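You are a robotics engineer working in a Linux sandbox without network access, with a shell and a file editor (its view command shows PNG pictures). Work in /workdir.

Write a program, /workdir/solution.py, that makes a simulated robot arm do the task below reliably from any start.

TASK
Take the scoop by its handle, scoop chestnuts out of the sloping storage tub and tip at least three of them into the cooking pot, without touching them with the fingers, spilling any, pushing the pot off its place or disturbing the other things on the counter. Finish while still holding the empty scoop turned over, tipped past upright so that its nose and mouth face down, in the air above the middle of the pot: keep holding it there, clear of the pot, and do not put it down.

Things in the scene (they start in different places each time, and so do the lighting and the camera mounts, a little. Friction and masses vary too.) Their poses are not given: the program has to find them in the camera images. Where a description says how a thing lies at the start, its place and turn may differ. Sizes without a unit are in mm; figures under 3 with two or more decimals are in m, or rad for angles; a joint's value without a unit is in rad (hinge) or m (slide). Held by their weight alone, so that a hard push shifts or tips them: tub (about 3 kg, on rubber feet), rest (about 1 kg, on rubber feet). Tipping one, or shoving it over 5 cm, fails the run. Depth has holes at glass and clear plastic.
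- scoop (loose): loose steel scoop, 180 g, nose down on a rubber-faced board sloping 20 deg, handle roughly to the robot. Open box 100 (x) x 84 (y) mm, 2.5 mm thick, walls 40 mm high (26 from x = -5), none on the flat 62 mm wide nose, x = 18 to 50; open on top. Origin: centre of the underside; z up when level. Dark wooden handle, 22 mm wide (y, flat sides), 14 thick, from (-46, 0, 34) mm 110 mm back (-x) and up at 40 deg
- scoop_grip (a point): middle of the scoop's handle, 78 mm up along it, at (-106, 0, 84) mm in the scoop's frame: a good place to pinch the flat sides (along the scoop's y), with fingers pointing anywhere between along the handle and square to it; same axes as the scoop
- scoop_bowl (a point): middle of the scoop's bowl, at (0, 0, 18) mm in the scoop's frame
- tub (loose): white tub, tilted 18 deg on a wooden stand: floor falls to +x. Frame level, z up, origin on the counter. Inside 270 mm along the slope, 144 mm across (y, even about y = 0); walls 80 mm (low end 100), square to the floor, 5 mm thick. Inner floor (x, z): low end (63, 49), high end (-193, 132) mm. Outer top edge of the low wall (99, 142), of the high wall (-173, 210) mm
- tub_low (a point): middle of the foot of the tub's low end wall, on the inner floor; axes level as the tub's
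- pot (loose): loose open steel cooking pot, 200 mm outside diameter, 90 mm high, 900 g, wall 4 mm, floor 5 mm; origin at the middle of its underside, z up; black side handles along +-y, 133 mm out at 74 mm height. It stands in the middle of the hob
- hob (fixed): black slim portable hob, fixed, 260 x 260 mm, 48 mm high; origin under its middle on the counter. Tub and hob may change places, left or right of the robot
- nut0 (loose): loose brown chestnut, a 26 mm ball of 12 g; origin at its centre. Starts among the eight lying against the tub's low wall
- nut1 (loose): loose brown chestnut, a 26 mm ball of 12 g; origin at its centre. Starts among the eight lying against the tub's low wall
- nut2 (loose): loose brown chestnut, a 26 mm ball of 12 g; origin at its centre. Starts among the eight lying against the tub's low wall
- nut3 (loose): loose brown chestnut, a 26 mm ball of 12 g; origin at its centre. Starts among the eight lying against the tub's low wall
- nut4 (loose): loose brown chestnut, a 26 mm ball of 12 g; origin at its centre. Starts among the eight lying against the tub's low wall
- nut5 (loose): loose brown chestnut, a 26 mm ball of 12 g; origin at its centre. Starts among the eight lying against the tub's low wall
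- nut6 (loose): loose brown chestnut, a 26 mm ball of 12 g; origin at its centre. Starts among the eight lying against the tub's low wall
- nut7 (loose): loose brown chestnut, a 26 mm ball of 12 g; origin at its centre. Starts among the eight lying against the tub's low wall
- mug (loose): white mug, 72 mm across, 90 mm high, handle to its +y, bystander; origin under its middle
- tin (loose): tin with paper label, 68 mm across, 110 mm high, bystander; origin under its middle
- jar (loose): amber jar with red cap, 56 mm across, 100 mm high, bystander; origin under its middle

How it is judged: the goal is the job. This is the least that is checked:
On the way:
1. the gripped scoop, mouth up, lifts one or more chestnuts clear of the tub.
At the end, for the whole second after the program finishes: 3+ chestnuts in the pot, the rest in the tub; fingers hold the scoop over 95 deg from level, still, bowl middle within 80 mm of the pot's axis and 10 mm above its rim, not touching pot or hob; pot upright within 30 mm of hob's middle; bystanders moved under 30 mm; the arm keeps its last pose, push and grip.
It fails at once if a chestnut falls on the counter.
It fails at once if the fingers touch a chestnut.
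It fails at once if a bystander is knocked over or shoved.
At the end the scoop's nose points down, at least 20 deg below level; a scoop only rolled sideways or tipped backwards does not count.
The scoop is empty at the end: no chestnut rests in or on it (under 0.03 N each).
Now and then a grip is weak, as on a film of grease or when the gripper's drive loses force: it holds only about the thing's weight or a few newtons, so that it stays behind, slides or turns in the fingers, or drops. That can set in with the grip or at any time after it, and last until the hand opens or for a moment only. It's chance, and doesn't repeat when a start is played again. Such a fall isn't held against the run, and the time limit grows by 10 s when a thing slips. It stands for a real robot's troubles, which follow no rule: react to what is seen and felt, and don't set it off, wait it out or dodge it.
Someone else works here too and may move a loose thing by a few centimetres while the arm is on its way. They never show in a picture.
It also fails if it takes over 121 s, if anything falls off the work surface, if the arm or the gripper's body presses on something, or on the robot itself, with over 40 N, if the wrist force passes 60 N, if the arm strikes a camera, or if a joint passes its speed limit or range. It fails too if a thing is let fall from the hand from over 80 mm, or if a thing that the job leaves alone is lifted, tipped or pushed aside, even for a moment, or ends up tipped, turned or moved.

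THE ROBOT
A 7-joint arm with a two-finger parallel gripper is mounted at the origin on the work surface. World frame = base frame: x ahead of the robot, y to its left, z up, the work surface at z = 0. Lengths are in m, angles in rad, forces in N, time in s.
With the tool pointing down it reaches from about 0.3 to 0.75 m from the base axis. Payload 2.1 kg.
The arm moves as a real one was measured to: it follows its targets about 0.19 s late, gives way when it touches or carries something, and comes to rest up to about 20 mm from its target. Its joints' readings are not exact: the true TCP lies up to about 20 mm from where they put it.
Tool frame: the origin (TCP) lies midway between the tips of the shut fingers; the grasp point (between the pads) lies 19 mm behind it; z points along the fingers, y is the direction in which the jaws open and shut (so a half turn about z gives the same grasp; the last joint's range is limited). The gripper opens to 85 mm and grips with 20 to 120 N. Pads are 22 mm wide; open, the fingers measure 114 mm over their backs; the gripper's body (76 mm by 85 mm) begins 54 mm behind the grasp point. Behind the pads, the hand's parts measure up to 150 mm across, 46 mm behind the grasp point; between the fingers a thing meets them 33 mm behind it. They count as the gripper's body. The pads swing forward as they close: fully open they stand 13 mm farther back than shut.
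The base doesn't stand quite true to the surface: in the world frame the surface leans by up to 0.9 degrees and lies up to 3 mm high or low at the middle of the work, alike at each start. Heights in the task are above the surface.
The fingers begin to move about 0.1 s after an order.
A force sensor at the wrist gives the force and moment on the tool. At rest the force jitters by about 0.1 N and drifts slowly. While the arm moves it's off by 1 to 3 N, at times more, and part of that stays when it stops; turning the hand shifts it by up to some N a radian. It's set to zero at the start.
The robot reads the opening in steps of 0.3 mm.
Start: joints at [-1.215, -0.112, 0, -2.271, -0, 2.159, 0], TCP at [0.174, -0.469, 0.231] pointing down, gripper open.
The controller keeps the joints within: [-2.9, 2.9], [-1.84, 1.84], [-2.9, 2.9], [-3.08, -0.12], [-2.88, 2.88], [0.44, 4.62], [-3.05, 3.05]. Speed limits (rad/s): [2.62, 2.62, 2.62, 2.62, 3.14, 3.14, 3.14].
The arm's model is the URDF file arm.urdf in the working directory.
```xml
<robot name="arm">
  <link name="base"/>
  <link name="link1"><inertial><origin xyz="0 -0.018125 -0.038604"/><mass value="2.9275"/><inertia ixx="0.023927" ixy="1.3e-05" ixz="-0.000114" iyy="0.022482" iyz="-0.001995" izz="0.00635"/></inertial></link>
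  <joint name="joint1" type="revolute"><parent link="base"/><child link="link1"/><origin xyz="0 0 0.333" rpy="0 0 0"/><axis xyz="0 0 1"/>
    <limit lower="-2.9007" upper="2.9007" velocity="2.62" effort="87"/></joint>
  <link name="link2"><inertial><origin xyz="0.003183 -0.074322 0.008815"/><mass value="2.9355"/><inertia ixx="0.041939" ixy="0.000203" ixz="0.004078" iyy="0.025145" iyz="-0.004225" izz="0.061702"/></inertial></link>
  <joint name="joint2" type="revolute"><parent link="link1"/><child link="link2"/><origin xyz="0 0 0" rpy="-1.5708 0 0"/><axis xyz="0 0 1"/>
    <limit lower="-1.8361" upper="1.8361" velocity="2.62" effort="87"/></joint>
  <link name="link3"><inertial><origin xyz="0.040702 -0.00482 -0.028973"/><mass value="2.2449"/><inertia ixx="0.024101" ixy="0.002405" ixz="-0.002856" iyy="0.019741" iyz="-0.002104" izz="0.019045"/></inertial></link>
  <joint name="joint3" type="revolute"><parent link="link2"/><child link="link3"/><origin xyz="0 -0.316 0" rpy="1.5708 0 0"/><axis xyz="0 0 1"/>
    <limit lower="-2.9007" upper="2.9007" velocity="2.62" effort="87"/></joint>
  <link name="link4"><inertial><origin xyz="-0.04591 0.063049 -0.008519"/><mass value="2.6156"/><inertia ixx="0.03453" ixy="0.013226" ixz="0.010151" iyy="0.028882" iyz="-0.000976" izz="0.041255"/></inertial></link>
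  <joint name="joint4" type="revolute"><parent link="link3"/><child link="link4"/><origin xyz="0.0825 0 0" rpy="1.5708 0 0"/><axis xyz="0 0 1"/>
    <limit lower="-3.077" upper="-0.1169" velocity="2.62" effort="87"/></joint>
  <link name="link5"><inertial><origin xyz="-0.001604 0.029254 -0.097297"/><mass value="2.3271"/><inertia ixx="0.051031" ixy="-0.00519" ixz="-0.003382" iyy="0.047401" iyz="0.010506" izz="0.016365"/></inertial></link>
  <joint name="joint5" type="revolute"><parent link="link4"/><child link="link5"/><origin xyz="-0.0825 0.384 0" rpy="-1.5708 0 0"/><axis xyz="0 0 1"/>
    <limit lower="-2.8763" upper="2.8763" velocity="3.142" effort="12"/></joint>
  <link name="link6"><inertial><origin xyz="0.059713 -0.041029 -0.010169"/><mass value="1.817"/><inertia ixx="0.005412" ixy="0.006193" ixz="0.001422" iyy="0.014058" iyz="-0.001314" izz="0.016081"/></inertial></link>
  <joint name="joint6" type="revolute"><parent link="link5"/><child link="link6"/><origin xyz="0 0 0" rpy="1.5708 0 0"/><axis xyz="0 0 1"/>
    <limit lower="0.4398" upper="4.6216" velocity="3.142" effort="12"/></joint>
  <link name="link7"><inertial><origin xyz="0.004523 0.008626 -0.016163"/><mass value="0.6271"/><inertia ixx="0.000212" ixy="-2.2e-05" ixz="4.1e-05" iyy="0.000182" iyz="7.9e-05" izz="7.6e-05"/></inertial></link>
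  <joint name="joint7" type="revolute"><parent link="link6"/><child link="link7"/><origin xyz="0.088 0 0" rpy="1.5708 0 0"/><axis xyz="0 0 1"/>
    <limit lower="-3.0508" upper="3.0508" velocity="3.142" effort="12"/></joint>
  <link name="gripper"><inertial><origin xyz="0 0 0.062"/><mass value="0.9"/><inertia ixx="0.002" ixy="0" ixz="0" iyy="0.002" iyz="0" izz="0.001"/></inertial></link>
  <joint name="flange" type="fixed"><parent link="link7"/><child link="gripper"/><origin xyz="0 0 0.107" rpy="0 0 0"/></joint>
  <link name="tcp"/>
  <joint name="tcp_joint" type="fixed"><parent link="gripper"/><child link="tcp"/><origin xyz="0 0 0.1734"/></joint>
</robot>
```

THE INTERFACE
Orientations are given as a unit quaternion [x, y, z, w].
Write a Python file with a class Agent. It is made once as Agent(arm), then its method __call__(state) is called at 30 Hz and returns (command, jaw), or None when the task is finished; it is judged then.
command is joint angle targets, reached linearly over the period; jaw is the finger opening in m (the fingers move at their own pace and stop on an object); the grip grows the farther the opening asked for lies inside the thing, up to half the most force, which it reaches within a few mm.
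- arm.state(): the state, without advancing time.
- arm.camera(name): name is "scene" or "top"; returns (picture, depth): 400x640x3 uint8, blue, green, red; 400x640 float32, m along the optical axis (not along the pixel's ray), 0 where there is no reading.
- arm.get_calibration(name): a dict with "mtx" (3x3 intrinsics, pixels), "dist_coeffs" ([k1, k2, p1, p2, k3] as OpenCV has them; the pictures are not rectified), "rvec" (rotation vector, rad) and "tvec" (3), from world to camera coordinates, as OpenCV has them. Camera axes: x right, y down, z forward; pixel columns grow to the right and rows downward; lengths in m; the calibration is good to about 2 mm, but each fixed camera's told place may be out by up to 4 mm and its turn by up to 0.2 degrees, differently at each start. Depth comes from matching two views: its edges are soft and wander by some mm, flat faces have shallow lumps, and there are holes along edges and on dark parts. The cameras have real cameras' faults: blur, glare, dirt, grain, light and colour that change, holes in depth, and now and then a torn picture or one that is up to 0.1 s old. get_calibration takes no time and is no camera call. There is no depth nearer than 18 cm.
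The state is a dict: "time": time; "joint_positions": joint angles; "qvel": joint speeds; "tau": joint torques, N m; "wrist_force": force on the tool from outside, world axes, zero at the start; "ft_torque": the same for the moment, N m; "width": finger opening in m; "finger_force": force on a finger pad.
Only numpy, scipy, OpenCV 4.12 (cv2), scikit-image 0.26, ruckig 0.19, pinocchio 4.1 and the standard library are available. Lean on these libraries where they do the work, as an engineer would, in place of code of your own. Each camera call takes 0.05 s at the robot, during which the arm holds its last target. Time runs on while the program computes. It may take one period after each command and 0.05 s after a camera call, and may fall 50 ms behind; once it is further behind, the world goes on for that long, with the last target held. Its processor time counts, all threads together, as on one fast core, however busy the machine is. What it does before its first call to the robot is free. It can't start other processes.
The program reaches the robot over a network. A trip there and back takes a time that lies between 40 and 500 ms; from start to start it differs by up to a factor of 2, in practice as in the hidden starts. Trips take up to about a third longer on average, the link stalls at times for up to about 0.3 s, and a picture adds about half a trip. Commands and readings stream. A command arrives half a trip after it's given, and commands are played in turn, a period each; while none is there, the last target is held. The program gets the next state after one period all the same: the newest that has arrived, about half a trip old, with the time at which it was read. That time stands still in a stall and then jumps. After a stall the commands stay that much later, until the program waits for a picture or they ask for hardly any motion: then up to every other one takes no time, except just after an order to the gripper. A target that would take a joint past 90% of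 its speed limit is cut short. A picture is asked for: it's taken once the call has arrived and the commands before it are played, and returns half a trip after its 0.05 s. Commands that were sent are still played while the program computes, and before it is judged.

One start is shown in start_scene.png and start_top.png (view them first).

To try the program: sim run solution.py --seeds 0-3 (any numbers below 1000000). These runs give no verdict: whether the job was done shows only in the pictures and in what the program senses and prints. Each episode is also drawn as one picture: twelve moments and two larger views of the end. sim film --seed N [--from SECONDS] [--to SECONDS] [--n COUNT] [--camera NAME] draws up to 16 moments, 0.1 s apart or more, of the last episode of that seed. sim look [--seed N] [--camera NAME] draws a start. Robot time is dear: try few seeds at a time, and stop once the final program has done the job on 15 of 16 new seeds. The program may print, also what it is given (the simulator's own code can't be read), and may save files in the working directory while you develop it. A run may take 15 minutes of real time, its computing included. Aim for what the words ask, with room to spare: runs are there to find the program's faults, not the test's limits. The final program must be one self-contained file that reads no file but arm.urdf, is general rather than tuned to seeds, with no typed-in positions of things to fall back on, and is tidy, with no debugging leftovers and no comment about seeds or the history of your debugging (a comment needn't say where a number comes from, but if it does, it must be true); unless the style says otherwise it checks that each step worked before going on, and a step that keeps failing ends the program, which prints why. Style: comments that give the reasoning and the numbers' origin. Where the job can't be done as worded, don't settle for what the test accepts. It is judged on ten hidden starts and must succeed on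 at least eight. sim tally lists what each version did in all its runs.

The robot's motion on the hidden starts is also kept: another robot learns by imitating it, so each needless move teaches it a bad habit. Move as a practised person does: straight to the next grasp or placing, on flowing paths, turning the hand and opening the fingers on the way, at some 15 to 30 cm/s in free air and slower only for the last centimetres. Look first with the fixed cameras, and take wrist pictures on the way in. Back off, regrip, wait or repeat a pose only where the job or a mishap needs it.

View /workdir/start_scene.png

View /workdir/start_top.png

```bash
cd /workdir; ls -la; sim --help; sim run --help; sim film --help; sim look --help; nproc; free -g; which python python3; python3 -c "import cv2,pinocchio,ruckig,matplotlib; print('ok')"
```

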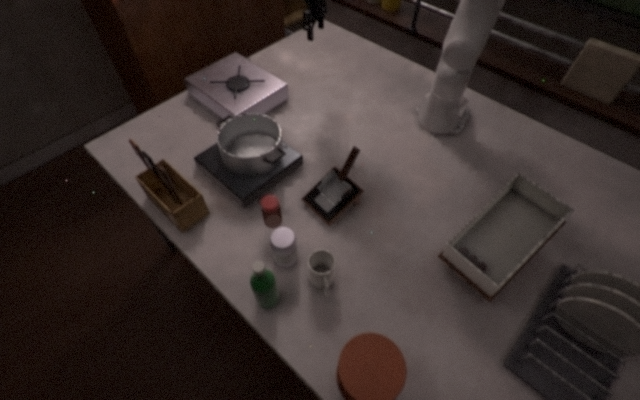

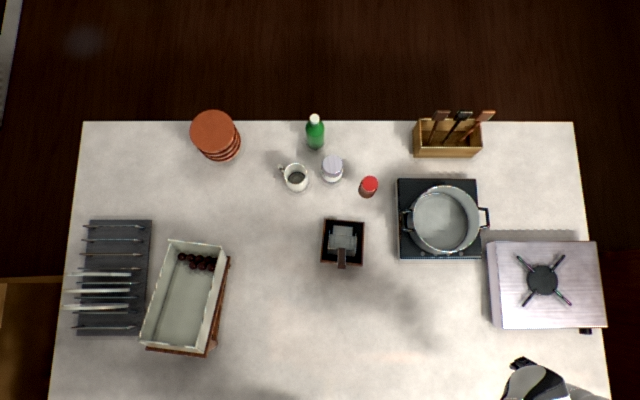

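```text
total 720
drwxr-xr-x  3 agent agent   4096 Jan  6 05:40 .
drwxr-xr-x 23 root  root    4096 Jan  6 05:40 ..
-rw-r--r--  1 agent agent   3548 Jan  1  1970 arm.urdf
drwxr-xr-x  2 agent agent   4096 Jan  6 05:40 pics
-rw-r--r--  1 agent agent 377927 Jan  1  1970 start_scene.png
-rw-r--r--  1 agent agent 336226 Jan  1  1970 start_top.png
usage: sim [-h] {run,look,film,tally} ...

positional arguments:
  {run,look,film,tally}

options:
  -h, --help            show this help message and exit
usage: sim run [-h] [--seeds SEEDS] [--film] program

positional arguments:
  program

options:
  -h, --help     show this help message and exit
  --seeds SEEDS
  --film
usage: sim film [-h] [--seed SEED] [--from START] [--to STOP] [--n N]
                [--camera CAMERA]

options:
  -h, --help       show this help message and exit
  --seed SEED
  --from START
  --to STOP
  --n N
  --camera CAMERA
usage: sim look [-h] [--seed SEED] [--camera CAMERA]

options:
  -h, --help       show this help message and exit
  --seed SEED
  --camera CAMERA
4
               total        used        free      shared  buff/cache   available
Mem:               7           0           7           0           0           7
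Swap:              0           0           0
/bin/python
/bin/python3
Traceback (most recent call last):
  File "<string>", line 1, in <module>
    import cv2,pinocchio,ruckig,matplotlib; print('ok')
    ^^^^^^^^^^^^^^^^^^^^^^^^^^^^^^^^^^^^^^
ModuleNotFoundError: No module named 'matplotlib'
```

```bash
cd /workdir; mkdir -p dev data; cat > dev/grab.py <<'E'
import numpy as np, pickle, time, os
class Agent:
    def __init__(s, arm):
        s.arm=arm
    def __call__(s, st):
        d={'st':st}
        for n in ('top','scene'):
            d[n+'_cal']=s.arm.get_calibration(n)
            d[n]=[]
            for i in range(2):
                d[n].append(s.arm.camera(n)); print(n, s.arm.state()['time'])
        f='/workdir/data/g_%d.pkl'%(time.time()*1000)
        pickle.dump(d,open(f,'wb')); print(f, st, d['top_cal'], d['scene_cal'])
        return None
E
time sim run dev/grab.py --seeds 0-7; ls data pics
```

```text
seed 0: ran (2.75 s)
  peaks (forces smoothed over 0.04 s; joint_speed as a share of its limit): {'wrist_N': 0.04, 'joint_speed': 0.0}
  printed:
    top 0.25
    top 0.65
    scene 0.9833
    scene 1.3333
    /workdir/data/g_1799216760166.pkl {'time': 0.0, 'joint_positions': array([-1.21501562e+00, -1.08772584e-01,  2.95590134e-05, -2.27003604e+00,
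            1.02616227e-07,  2.15926725e+00,  2.90954940e-05]), 'qvel': array([-1.76178898e-03, -1.91454023e-04, -1.60463188e-03,  7.39110684e-04,
            9.26024845e-04,  2.63436407e-03, -3.21161371e-05]), 'tau': array([ -0.25902549, -27.25297186,  -0.38706738,  22.89196271,
             0.66078413,   2.38284285,  -0.03974604]), 'wrist_force': array([0., 0., 0.]), 'ft_torque': array([-0.00394093, -0.00254914, -0.00592778]), 'finger_force': 0.0, 'width': 0.085425} {'mtx': array([[391.65,   0.  , 327.07],
           [  0.  , 391.16, 201.83],
           [  0.  ,   0.  ,   1.  ]]), 'dist_coeffs': array([-0.05285,  0.06207,  0.00023,  0.00036, -0.02104]), 'rvec': array([ 2.12792656, -2.10198528,  0.21164808]), 'tvec': array([0.0053176 , 0.66904571, 1.13728444])} {'mtx': array([[358.16666667,   0.        , 320.33333333],
           [  0.        , 358.        , 199.83333333],
           [  0.        ,   0.        ,   1.        ]]), 'dist_coeffs': array([-0.028 ,  0.0185,  0.    ,  0.    ,  0.    ]), 'rvec': array([ 1.15933417,  2.5523788 , -0.76123473]), 'tvec': array([ 0.42253971, -0.35833274,  1.34915893])}
seed 1: ran (2.67 s)
  peaks (forces smoothed over 0.04 s; joint_speed as a share of its limit): {'wrist_N': 0.04, 'joint_speed': 0.0}
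  printed:
    top 0.2333
    top 0.6
    scene 0.9333
    scene 1.275
    /workdir/data/g_1799216760324.pkl {'time': 0.0, 'joint_positions': array([-1.21499692e+00, -1.08755448e-01,  3.48293088e-06, -2.27005466e+00,
            5.38458361e-06,  2.15931671e+00, -7.86255362e-06]), 'qvel': array([-0.00150595,  0.00045827,  0.00173323,  0.00225261,  0.00114563,
            0.00130638,  0.00046911]), 'tau': array([ -0.25788059, -27.24445271,  -0.38297192,  22.90210381,
             0.66837289,   2.3861148 ,  -0.03987943]), 'wrist_force': array([0., 0., 0.]), 'ft_torque': array([ 0.0058496 , -0.01338361,  0.00395968]), 'finger_force': 0.0, 'width': 0.085425} {'mtx': array([[391.65,   0.  , 327.07],
           [  0.  , 391.16, 201.83],
           [  0.  ,   0.  ,   1.  ]]), 'dist_coeffs': array([-0.05285,  0.06207,  0.00023,  0.00036, -0.02104]), 'rvec': array([ 2.14151395, -2.1063406 ,  0.24734927]), 'tvec': array([-0.00922693,  0.67388633,  1.11737076])} {'mtx': array([[358.16666667,   0.        , 320.33333333],
           [  0.        , 358.        , 199.83333333],
           [  0.        ,   0.        ,   1.        ]]), 'dist_coeffs': array([-0.028 ,  0.0185,  0.    ,  0.    ,  0.    ]), 'rvec': array([ 1.11191789,  2.61298982, -0.76536685]), 'tvec': array([ 0.4674461 , -0.36622534,  1.3261338 ])}
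seed 2: ran (3.05 s)
  peaks (forces smoothed over 0.04 s; joint_speed as a share of its limit): {'wrist_N': 0.04, 'joint_speed': 0.0}
  printed:
    top 0.3
    top 0.7083
    scene 1.1917
    scene 1.625
    /workdir/data/g_1799216760549.pkl {'time': 0.0, 'joint_positions': array([-1.21497175e+00, -1.08754808e-01,  1.55087556e-05, -2.27003779e+00,
           -1.49584386e-05,  2.15933171e+00,  4.59857316e-06]), 'qvel': array([ 1.07832384e-03,  1.15630929e-03,  8.92738359e-04, -5.36340699e-04,
            9.29662914e-04,  4.13700008e-04, -7.16924287e-05]), 'tau': array([ -0.25917918, -27.25227232,  -0.39570447,  22.89186979,
             0.66311805,   2.38342103,  -0.04896085]), 'wrist_force': array([0., 0., 0.]), 'ft_torque': array([ 0.0014732 ,  0.00768578, -0.00418597]), 'finger_force': 0.0, 'width': 0.085425} {'mtx': array([[391.65,   0.  , 327.07],
           [  0.  , 391.16, 201.83],
           [  0.  ,   0.  ,   1.  ]]), 'dist_coeffs': array([-0.05285,  0.06207,  0.00023,  0.00036, -0.02104]), 'rvec': array([ 2.10143977, -2.10200275,  0.17761514]), 'tvec': array([0.04016095, 0.66269478, 1.12029433])} {'mtx': array([[358.16666667,   0.        , 320.33333333],
           [  0.        , 358.        , 199.83333333],
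           [  0.        ,   0.        ,   1.        ]]), 'dist_coeffs': array([-0.028 ,  0.0185,  0.    ,  0.    ,  0.    ]), 'rvec': array([ 1.07390463,  2.60561778, -0.76531185]), 'tvec': array([ 0.45173343, -0.33921243,  1.32801717])}
seed 3: ran (3.0 s)
  peaks (forces smoothed over 0.04 s; joint_speed as a share of its limit): {'wrist_N': 0.04, 'joint_speed': 0.0}
  printed:
    top 0.3
    top 0.7333
    scene 1.1417
    scene 1.5583
    /workdir/data/g_1799216760513.pkl {'time': 0.0, 'joint_positions': array([-1.21498989e+00, -1.08758173e-01, -3.16673846e-06, -2.27003991e+00,
            3.05501657e-05,  2.15930686e+00,  1.04945981e-05]), 'qvel': array([ 1.65101177e-04,  1.50159688e-03, -5.00969593e-04, -1.28998540e-04,
            8.20574896e-05, -1.08609679e-03, -2.99842634e-04]), 'tau': array([ -0.25053002, -27.24863435,  -0.39125671,  22.88408965,
             0.66289656,   2.38836576,  -0.03810144]), 'wrist_force': array([0., 0., 0.]), 'ft_torque': array([-0.00389316, -0.0054122 , -0.00827619]), 'finger_force': 0.0, 'width': 0.085425} {'mtx': array([[391.65,   0.  , 327.07],
           [  0.  , 391.16, 201.83],
           [  0.  ,   0.  ,   1.  ]]), 'dist_coeffs': array([-0.05285,  0.06207,  0.00023,  0.00036, -0.02104]), 'rvec': array([ 2.14983278, -2.11940434,  0.16288619]), 'tvec': array([1.60600442e-04, 6.50716710e-01, 1.17542922e+00])} {'mtx': array([[358.16666667,   0.        , 320.33333333],
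           [  0.        , 358.        , 199.83333333],
           [  0.        ,   0.        ,   1.        ]]), 'dist_coeffs': array([-0.028 ,  0.0185,  0.    ,  0.    ,  0.    ]), 'rvec': array([ 1.0822875 ,  2.59212028, -0.80479927]), 'tvec': array([ 0.47149909, -0.32018035,  1.33893895])}
seed 4: ran (2.84 s)
  peaks (forces smoothed over 0.04 s; joint_speed as a share of its limit): {'wrist_N': 0.04, 'joint_speed': 0.0}
  printed:
    top 0.275
    top 0.6583
    scene 1.0417
    scene 1.425
    /workdir/data/g_1799216766170.pkl {'time': 0.0, 'joint_positions': array([-1.21499251e+00, -1.08754661e-01,  1.02287472e-05, -2.27002492e+00,
            9.28498717e-06,  2.15930558e+00, -3.00812128e-05]), 'qvel': array([-0.00051811, -0.0002438 , -0.0009589 ,  0.00115172,  0.00075305,
           -0.00037205, -0.00030438]), 'tau': array([ -0.25612194, -27.25916692,  -0.39436988,  22.8934321 ,
             0.6590211 ,   2.39463633,  -0.05102462]), 'wrist_force': array([0., 0., 0.]), 'ft_torque': array([ 0.01537234, -0.01104106,  0.01650813]), 'finger_force': 0.0, 'width': 0.085425} {'mtx': array([[391.65,   0.  , 327.07],
           [  0.  , 391.16, 201.83],
           [  0.  ,   0.  ,   1.  ]]), 'dist_coeffs': array([-0.05285,  0.06207,  0.00023,  0.00036, -0.02104]), 'rvec': array([ 2.08599838, -2.14142443,  0.209025  ]), 'tvec': array([0.02086206, 0.68805393, 1.14177945])} {'mtx': array([[358.16666667,   0.        , 320.33333333],
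           [  0.        , 358.        , 199.83333333],
           [  0.        ,   0.        ,   1.        ]]), 'dist_coeffs': array([-0.028 ,  0.0185,  0.    ,  0.    ,  0.    ]), 'rvec': array([ 1.13477813,  2.51659054, -0.81509922]), 'tvec': array([ 0.41524614, -0.30907486,  1.37114664])}
seed 5: ran (3.15 s)
  peaks (forces smoothed over 0.04 s; joint_speed as a share of its limit): {'wrist_N': 0.04, 'joint_speed': 0.0}
  printed:
    top 0.2917
    top 0.7583
    scene 1.2333
    scene 1.7083
    /workdir/data/g_1799216766634.pkl {'time': 0.0, 'joint_positions': array([-1.21498848e+00, -1.08774487e-01,  5.36685203e-06, -2.27006843e+00,
            1.28369780e-05,  2.15928209e+00, -3.57444330e-05]), 'qvel': array([-0.00087039, -0.00101771,  0.0003763 ,  0.00071184,  0.00085322,
           -0.00222814, -0.00131872]), 'tau': array([ -0.25256862, -27.26123607,  -0.38656195,  22.88016833,
             0.65748379,   2.38130531,  -0.0362695 ]), 'wrist_force': array([0., 0., 0.]), 'ft_torque': array([-0.00129914,  0.00347739,  0.00557428]), 'finger_force': 0.0, 'width': 0.085425} {'mtx': array([[391.65,   0.  , 327.07],
           [  0.  , 391.16, 201.83],
           [  0.  ,   0.  ,   1.  ]]), 'dist_coeffs': array([-0.05285,  0.06207,  0.00023,  0.00036, -0.02104]), 'rvec': array([ 2.11760842, -2.1285763 ,  0.20877254]), 'tvec': array([0.00692587, 0.66521493, 1.15789632])} {'mtx': array([[358.16666667,   0.        , 320.33333333],
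           [  0.        , 358.        , 199.83333333],
           [  0.        ,   0.        ,   1.        ]]), 'dist_coeffs': array([-0.028 ,  0.0185,  0.    ,  0.    ,  0.    ]), 'rvec': array([ 1.10622195,  2.57137742, -0.80311648]), 'tvec': array([ 0.46442305, -0.33239868,  1.35474946])}
seed 6: ran (2.83 s)
  peaks (forces smoothed over 0.04 s; joint_speed as a share of its limit): {'wrist_N': 0.04, 'joint_speed': 0.0}
  printed:
    top 0.25
    top 0.5917
    scene 0.95
    scene 1.4333
    /workdir/data/g_1799216767086.pkl {'time': 0.0, 'joint_positions': array([-1.21501730e+00, -1.08777559e-01,  4.69148967e-06, -2.27004793e+00,
           -2.11723751e-05,  2.15932848e+00, -3.39295820e-06]), 'qvel': array([ 0.00010306, -0.00038076, -0.00071401,  0.00128113,  0.00043814,
           -0.00047894, -0.0001387 ]), 'tau': array([ -0.24889728, -27.24489417,  -0.38670382,  22.89349097,
             0.6537194 ,   2.38778784,  -0.04582733]), 'wrist_force': array([0., 0., 0.]), 'ft_torque': array([0.00676296, 0.00246112, 0.00313671]), 'finger_force': 0.0, 'width': 0.085425} {'mtx': array([[391.65,   0.  , 327.07],
           [  0.  , 391.16, 201.83],
           [  0.  ,   0.  ,   1.  ]]), 'dist_coeffs': array([-0.05285,  0.06207,  0.00023,  0.00036, -0.02104]), 'rvec': array([ 2.08441726, -2.13049504,  0.23939303]), 'tvec': array([0.01946814, 0.68379052, 1.10580546])} {'mtx': array([[358.16666667,   0.        , 320.33333333],
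           [  0.        , 358.        , 199.83333333],
           [  0.        ,   0.        ,   1.        ]]), 'dist_coeffs': array([-0.028 ,  0.0185,  0.    ,  0.    ,  0.    ]), 'rvec': array([ 1.12285883,  2.56112957, -0.78063898]), 'tvec': array([ 0.42731827, -0.3429021 ,  1.36383364])}
seed 7: ran (2.69 s)
  peaks (forces smoothed over 0.04 s; joint_speed as a share of its limit): {'wrist_N': 0.04, 'joint_speed': 0.0}
  printed:
    top 0.2333
    top 0.5667
    scene 0.925
    scene 1.275
    /workdir/data/g_1799216766980.pkl {'time': 0.0, 'joint_positions': array([-1.21501044e+00, -1.08754023e-01,  7.07503532e-07, -2.27007561e+00,
            9.43571830e-06,  2.15928814e+00, -4.37579980e-06]), 'qvel': array([ 6.69228355e-05,  6.86679758e-04,  1.28000225e-03, -2.63548193e-04,
            7.26753644e-04,  6.62848256e-04, -9.59531512e-04]), 'tau': array([ -0.24154503, -27.25817956,  -0.40087248,  22.90137455,
             0.65839472,   2.37368389,  -0.0391199 ]), 'wrist_force': array([0., 0., 0.]), 'ft_torque': array([-0.00825537,  0.0055285 ,  0.01497706]), 'finger_force': 0.0, 'width': 0.085425} {'mtx': array([[391.65,   0.  , 327.07],
           [  0.  , 391.16, 201.83],
           [  0.  ,   0.  ,   1.  ]]), 'dist_coeffs': array([-0.05285,  0.06207,  0.00023,  0.00036, -0.02104]), 'rvec': array([ 2.21932519, -1.9810264 ,  0.22392536]), 'tvec': array([-0.04416692,  0.67250611,  1.12004722])} {'mtx': array([[358.16666667,   0.        , 320.33333333],
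           [  0.        , 358.        , 199.83333333],
           [  0.        ,   0.        ,   1.        ]]), 'dist_coeffs': array([-0.028 ,  0.0185,  0.    ,  0.    ,  0.    ]), 'rvec': array([ 1.14001591,  2.5861701 , -0.77590428]), 'tvec': array([ 0.44859239, -0.36020427,  1.30594999])}
8 run
data:
g_1799216760166.pkl
g_1799216760324.pkl
g_1799216760513.pkl
g_1799216760549.pkl
g_1799216766170.pkl
g_1799216766634.pkl
g_1799216766980.pkl
g_1799216767086.pkl

pics:

real	0m13.321s
user	0m0.012s
sys	0m0.016s
```

```bash
cd /workdir; cat > dev/common.py <<'E'
import numpy as np, cv2, pickle, glob
def cloud(dep,cal):
    v,u=np.mgrid[:400,:640]
    n=cv2.undistortPoints(np.stack([u,v],-1).reshape(-1,1,2).astype(np.float32),cal['mtx'],cal['dist_coeffs']).reshape(400,640,2)
    r=np.dstack([n,np.ones((400,640))]); R=cv2.Rodrigues(cal['rvec'])[0]
    P=(r*dep[...,None]-cal['tvec'])@R
    P[dep==0]=np.nan
    return P
def zc(P,lo=-.01,hi=.22):
    z=P[...,2]; im=cv2.applyColorMap(np.clip((np.nan_to_num(z)-lo)/(hi-lo)*255,0,255).astype(np.uint8),cv2.COLORMAP_TURBO); im[np.isnan(z)]=0; return im
def load(p='g_'): return [pickle.load(open(f,'rb')) for f in sorted(glob.glob('/workdir/data/'+p+'*.pkl'))]
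E
cat > dev/v.py <<'E'
from common import *
D=load()
cv2.imwrite('/tmp/a.png',np.vstack([np.hstack([d['top'][0][0] for d in D[i:i+2]]) for i in range(0,8,2)]))
d=D[0]
for n in ('top','scene'):
    c=d[n+'_cal'];print(-cv2.Rodrigues(c['rvec'])[0].T@c['tvec'])
cv2.imwrite('/tmp/b.png',cv2.resize(np.vstack([zc(cloud(d[n][0][1],d[n+'_cal'])) for n in('top','scene')]),None,fx=2,fy=2,interpolation=0))
E
python dev/v.py
```

View /tmp/a.png

View /tmp/b.png

```text
[0.42844926 0.01024328 1.24795539]
[1.06011665 0.36541686 0.93262811]
```

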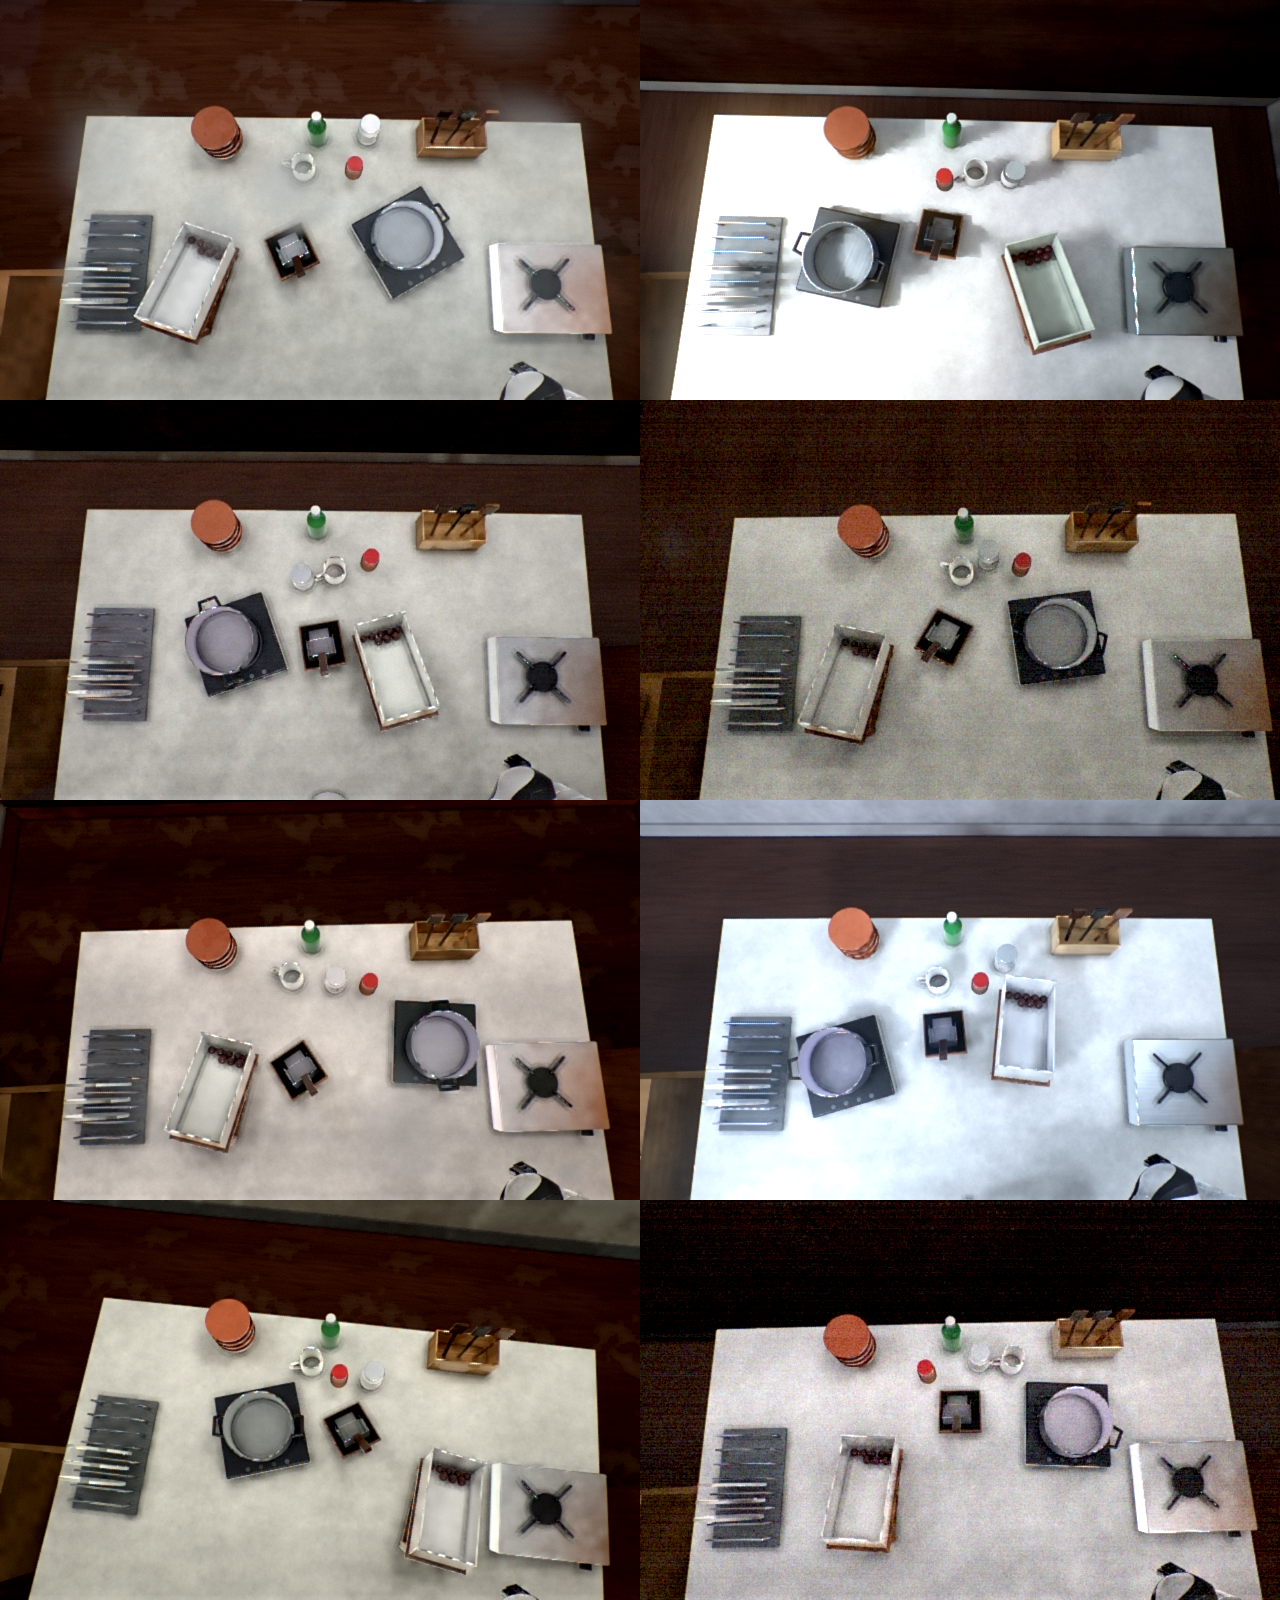

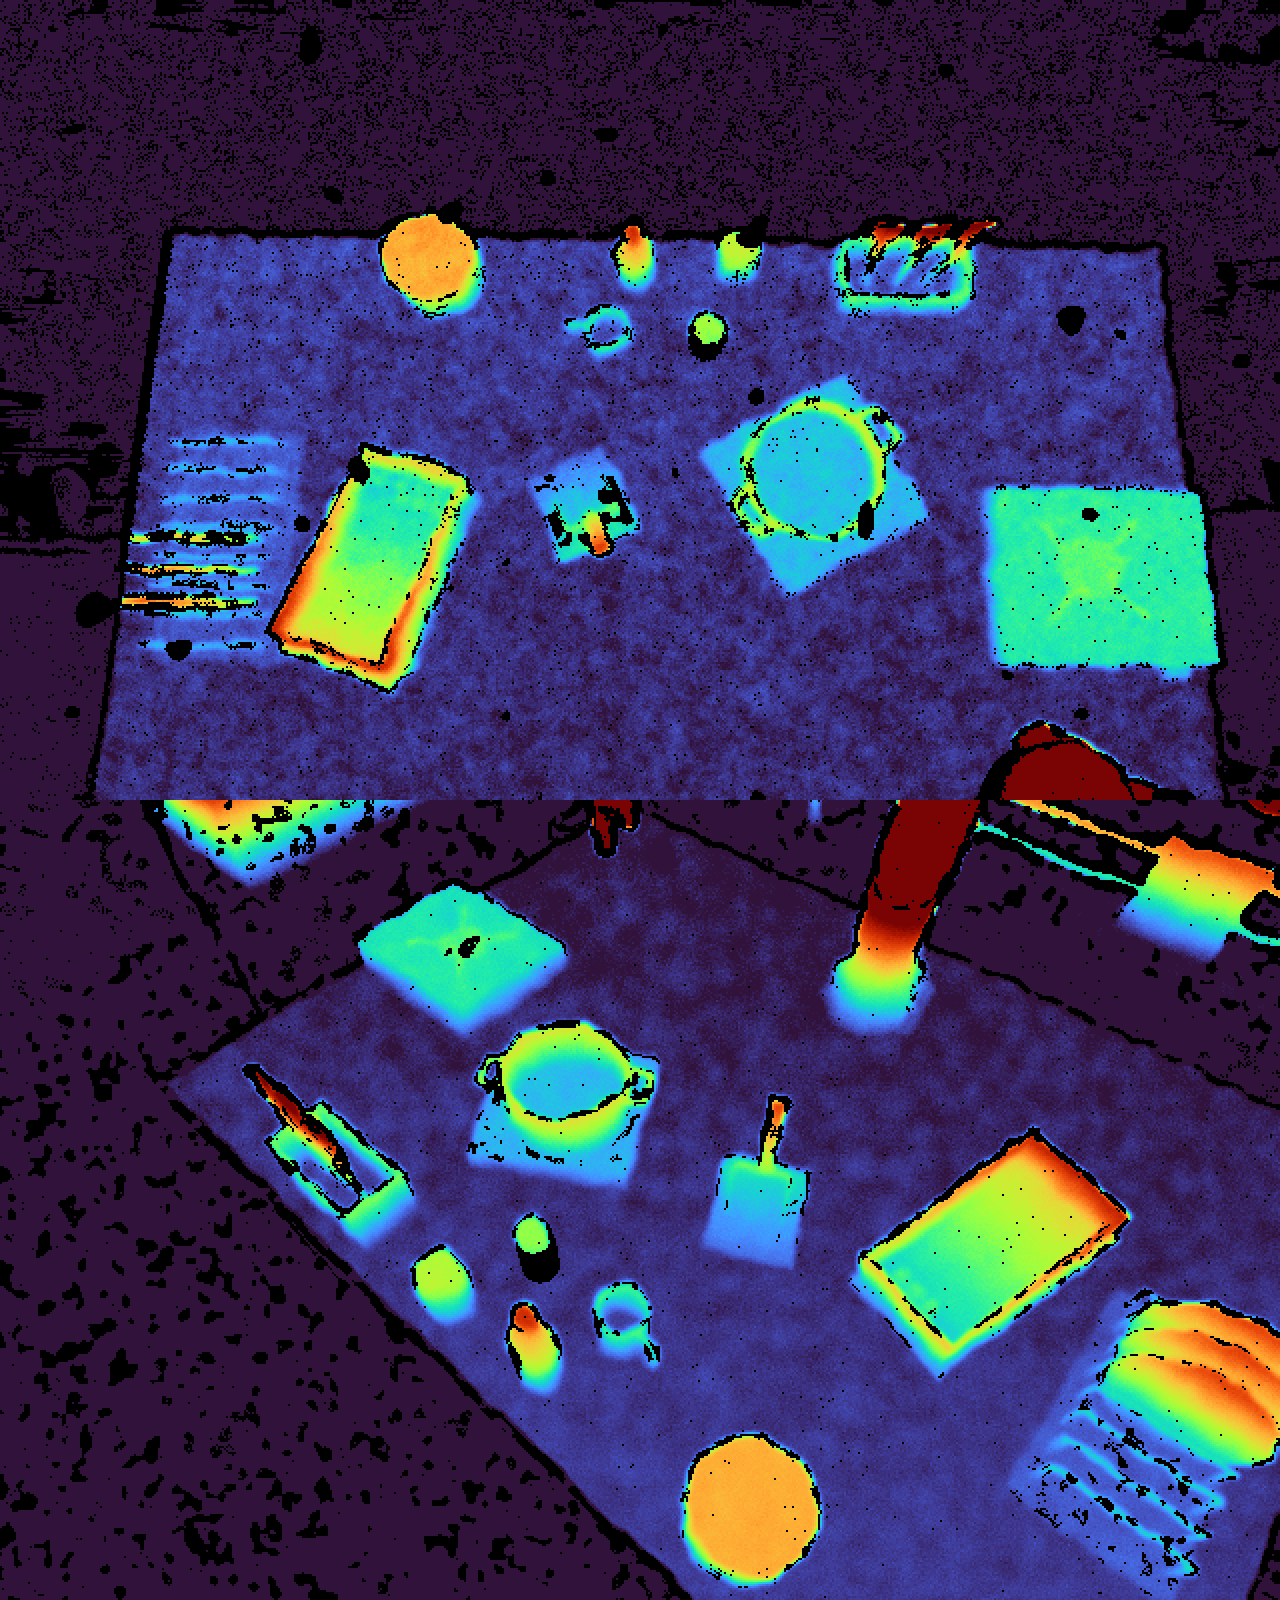

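```bash
cd /workdir; cat > dev/v2.py <<'E'
from common import *
D=load()
rows=[]
for d in D[:6]:
    P=cloud(d['top'][0][1],d['top_cal'])
    m=(P[...,2]>.15)&(abs(P[...,1])<.1)&(P[...,0]<.62)&(P[...,0]>.3)
    c=P[m].mean(0); print(c,P[m][:,2].max()); c=c+[.05,0,-.08]
    row=[]
    for n in('top','scene'):
        k=d[n+'_cal']; u,v=cv2.projectPoints(c[None],k['rvec'],k['tvec'],k['mtx'],k['dist_coeffs'])[0].ravel().astype(int)
        for im in (d[n][0][0],zc(cloud(d[n][0][1],k))):
            row.append(cv2.resize(im[v-40:v+40,u-45:u+45],None,fx=4,fy=4,interpolation=0))
    rows.append(np.hstack(row))
cv2.imwrite('/tmp/a.png',np.vstack(rows))
E
python dev/v2.py; sim look --seed 0; sim look --seed 0 --camera foo; ls pics
```

View /tmp/a.png

```text
[0.4551304  0.08646009 0.1692392 ] 0.18692047231472275
[0.50800702 0.08970458 0.17068901] 0.18657735815704016
[0.44800868 0.01706144 0.16731096] 0.19095451797420468
picture: /workdir/pics/look_1.png
look_1.png
/workdir/dev/v2.py:7: RuntimeWarning: Mean of empty slice.
  c=P[m].mean(0); print(c,P[m][:,2].max()); c=c+[.05,0,-.08]
numpy/_core/_methods.py:136: RuntimeWarning: invalid value encountered in divide
  ret = um.true_divide(
Traceback (most recent call last):
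  File "/workdir/dev/v2.py", line 7, in <module>
    c=P[m].mean(0); print(c,P[m][:,2].max()); c=c+[.05,0,-.08]
                            ~~~~~~~~~~~~~^^
ValueError: zero-size array to reduction operation maximum which has no identity
refused: cameras: scene, top
```

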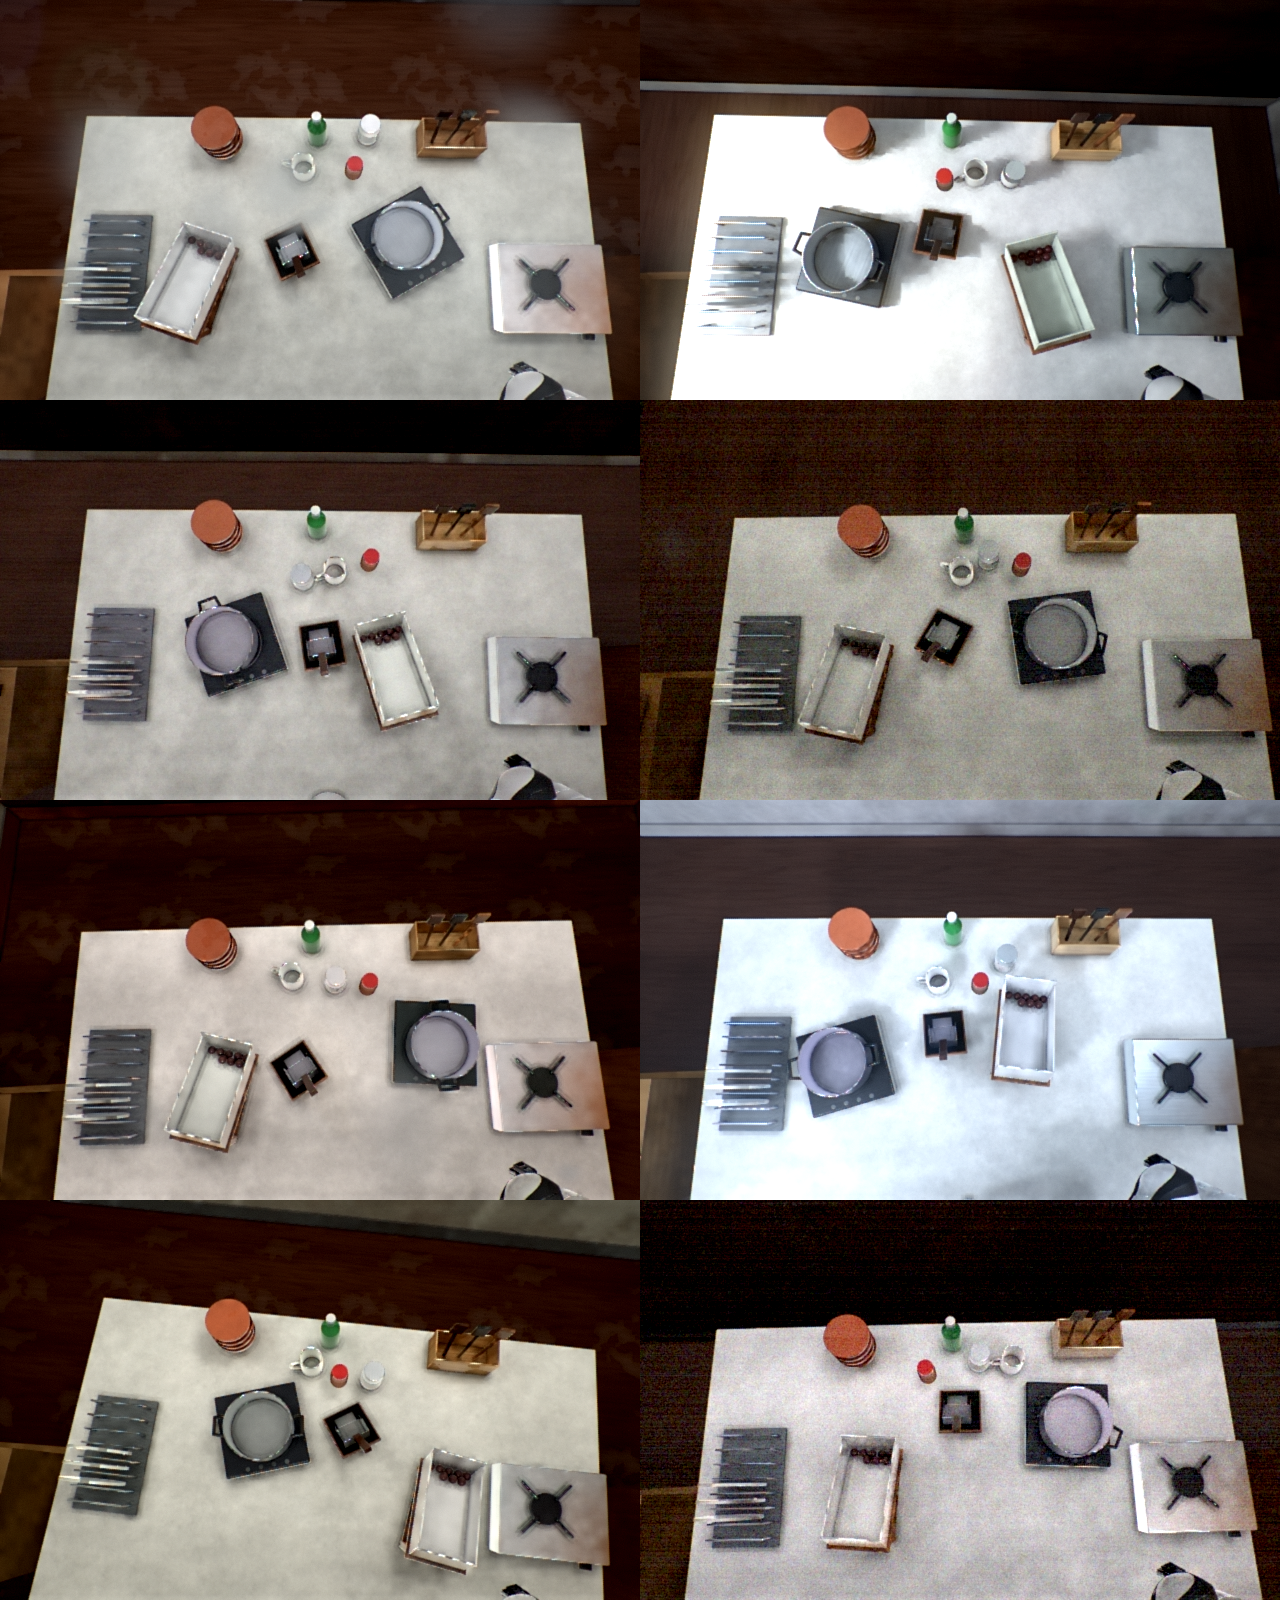

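```bash
cd /workdir; sed -i 's/abs(P\[...,1\])<.1)/abs(P[...,1])<.14)/; s/P\[...,2\]>.15/P[...,2]>.145/; s/D\[:6\]/D[:5]/' dev/v2.py; sed -i 's/^    c=P\[m\].mean(0); print(c,P\[m\]\[:,2\].max());/    c=P[m].mean(0) if m.any() else np.array([.45,.08,.17]); print(c,m.sum());/' dev/v2.py; python dev/v2.py && cp /tmp/a.png /tmp/z.png
```

View /tmp/z.png

```text
[0.45653382 0.08712576 0.16670089] 76
[0.5093253  0.08984978 0.16858686] 66
[ 0.41116713 -0.04732666  0.16237751] 144
[0.50634341 0.13361073 0.15731809] 44
[0.42566329 0.05359148 0.16382202] 59
```

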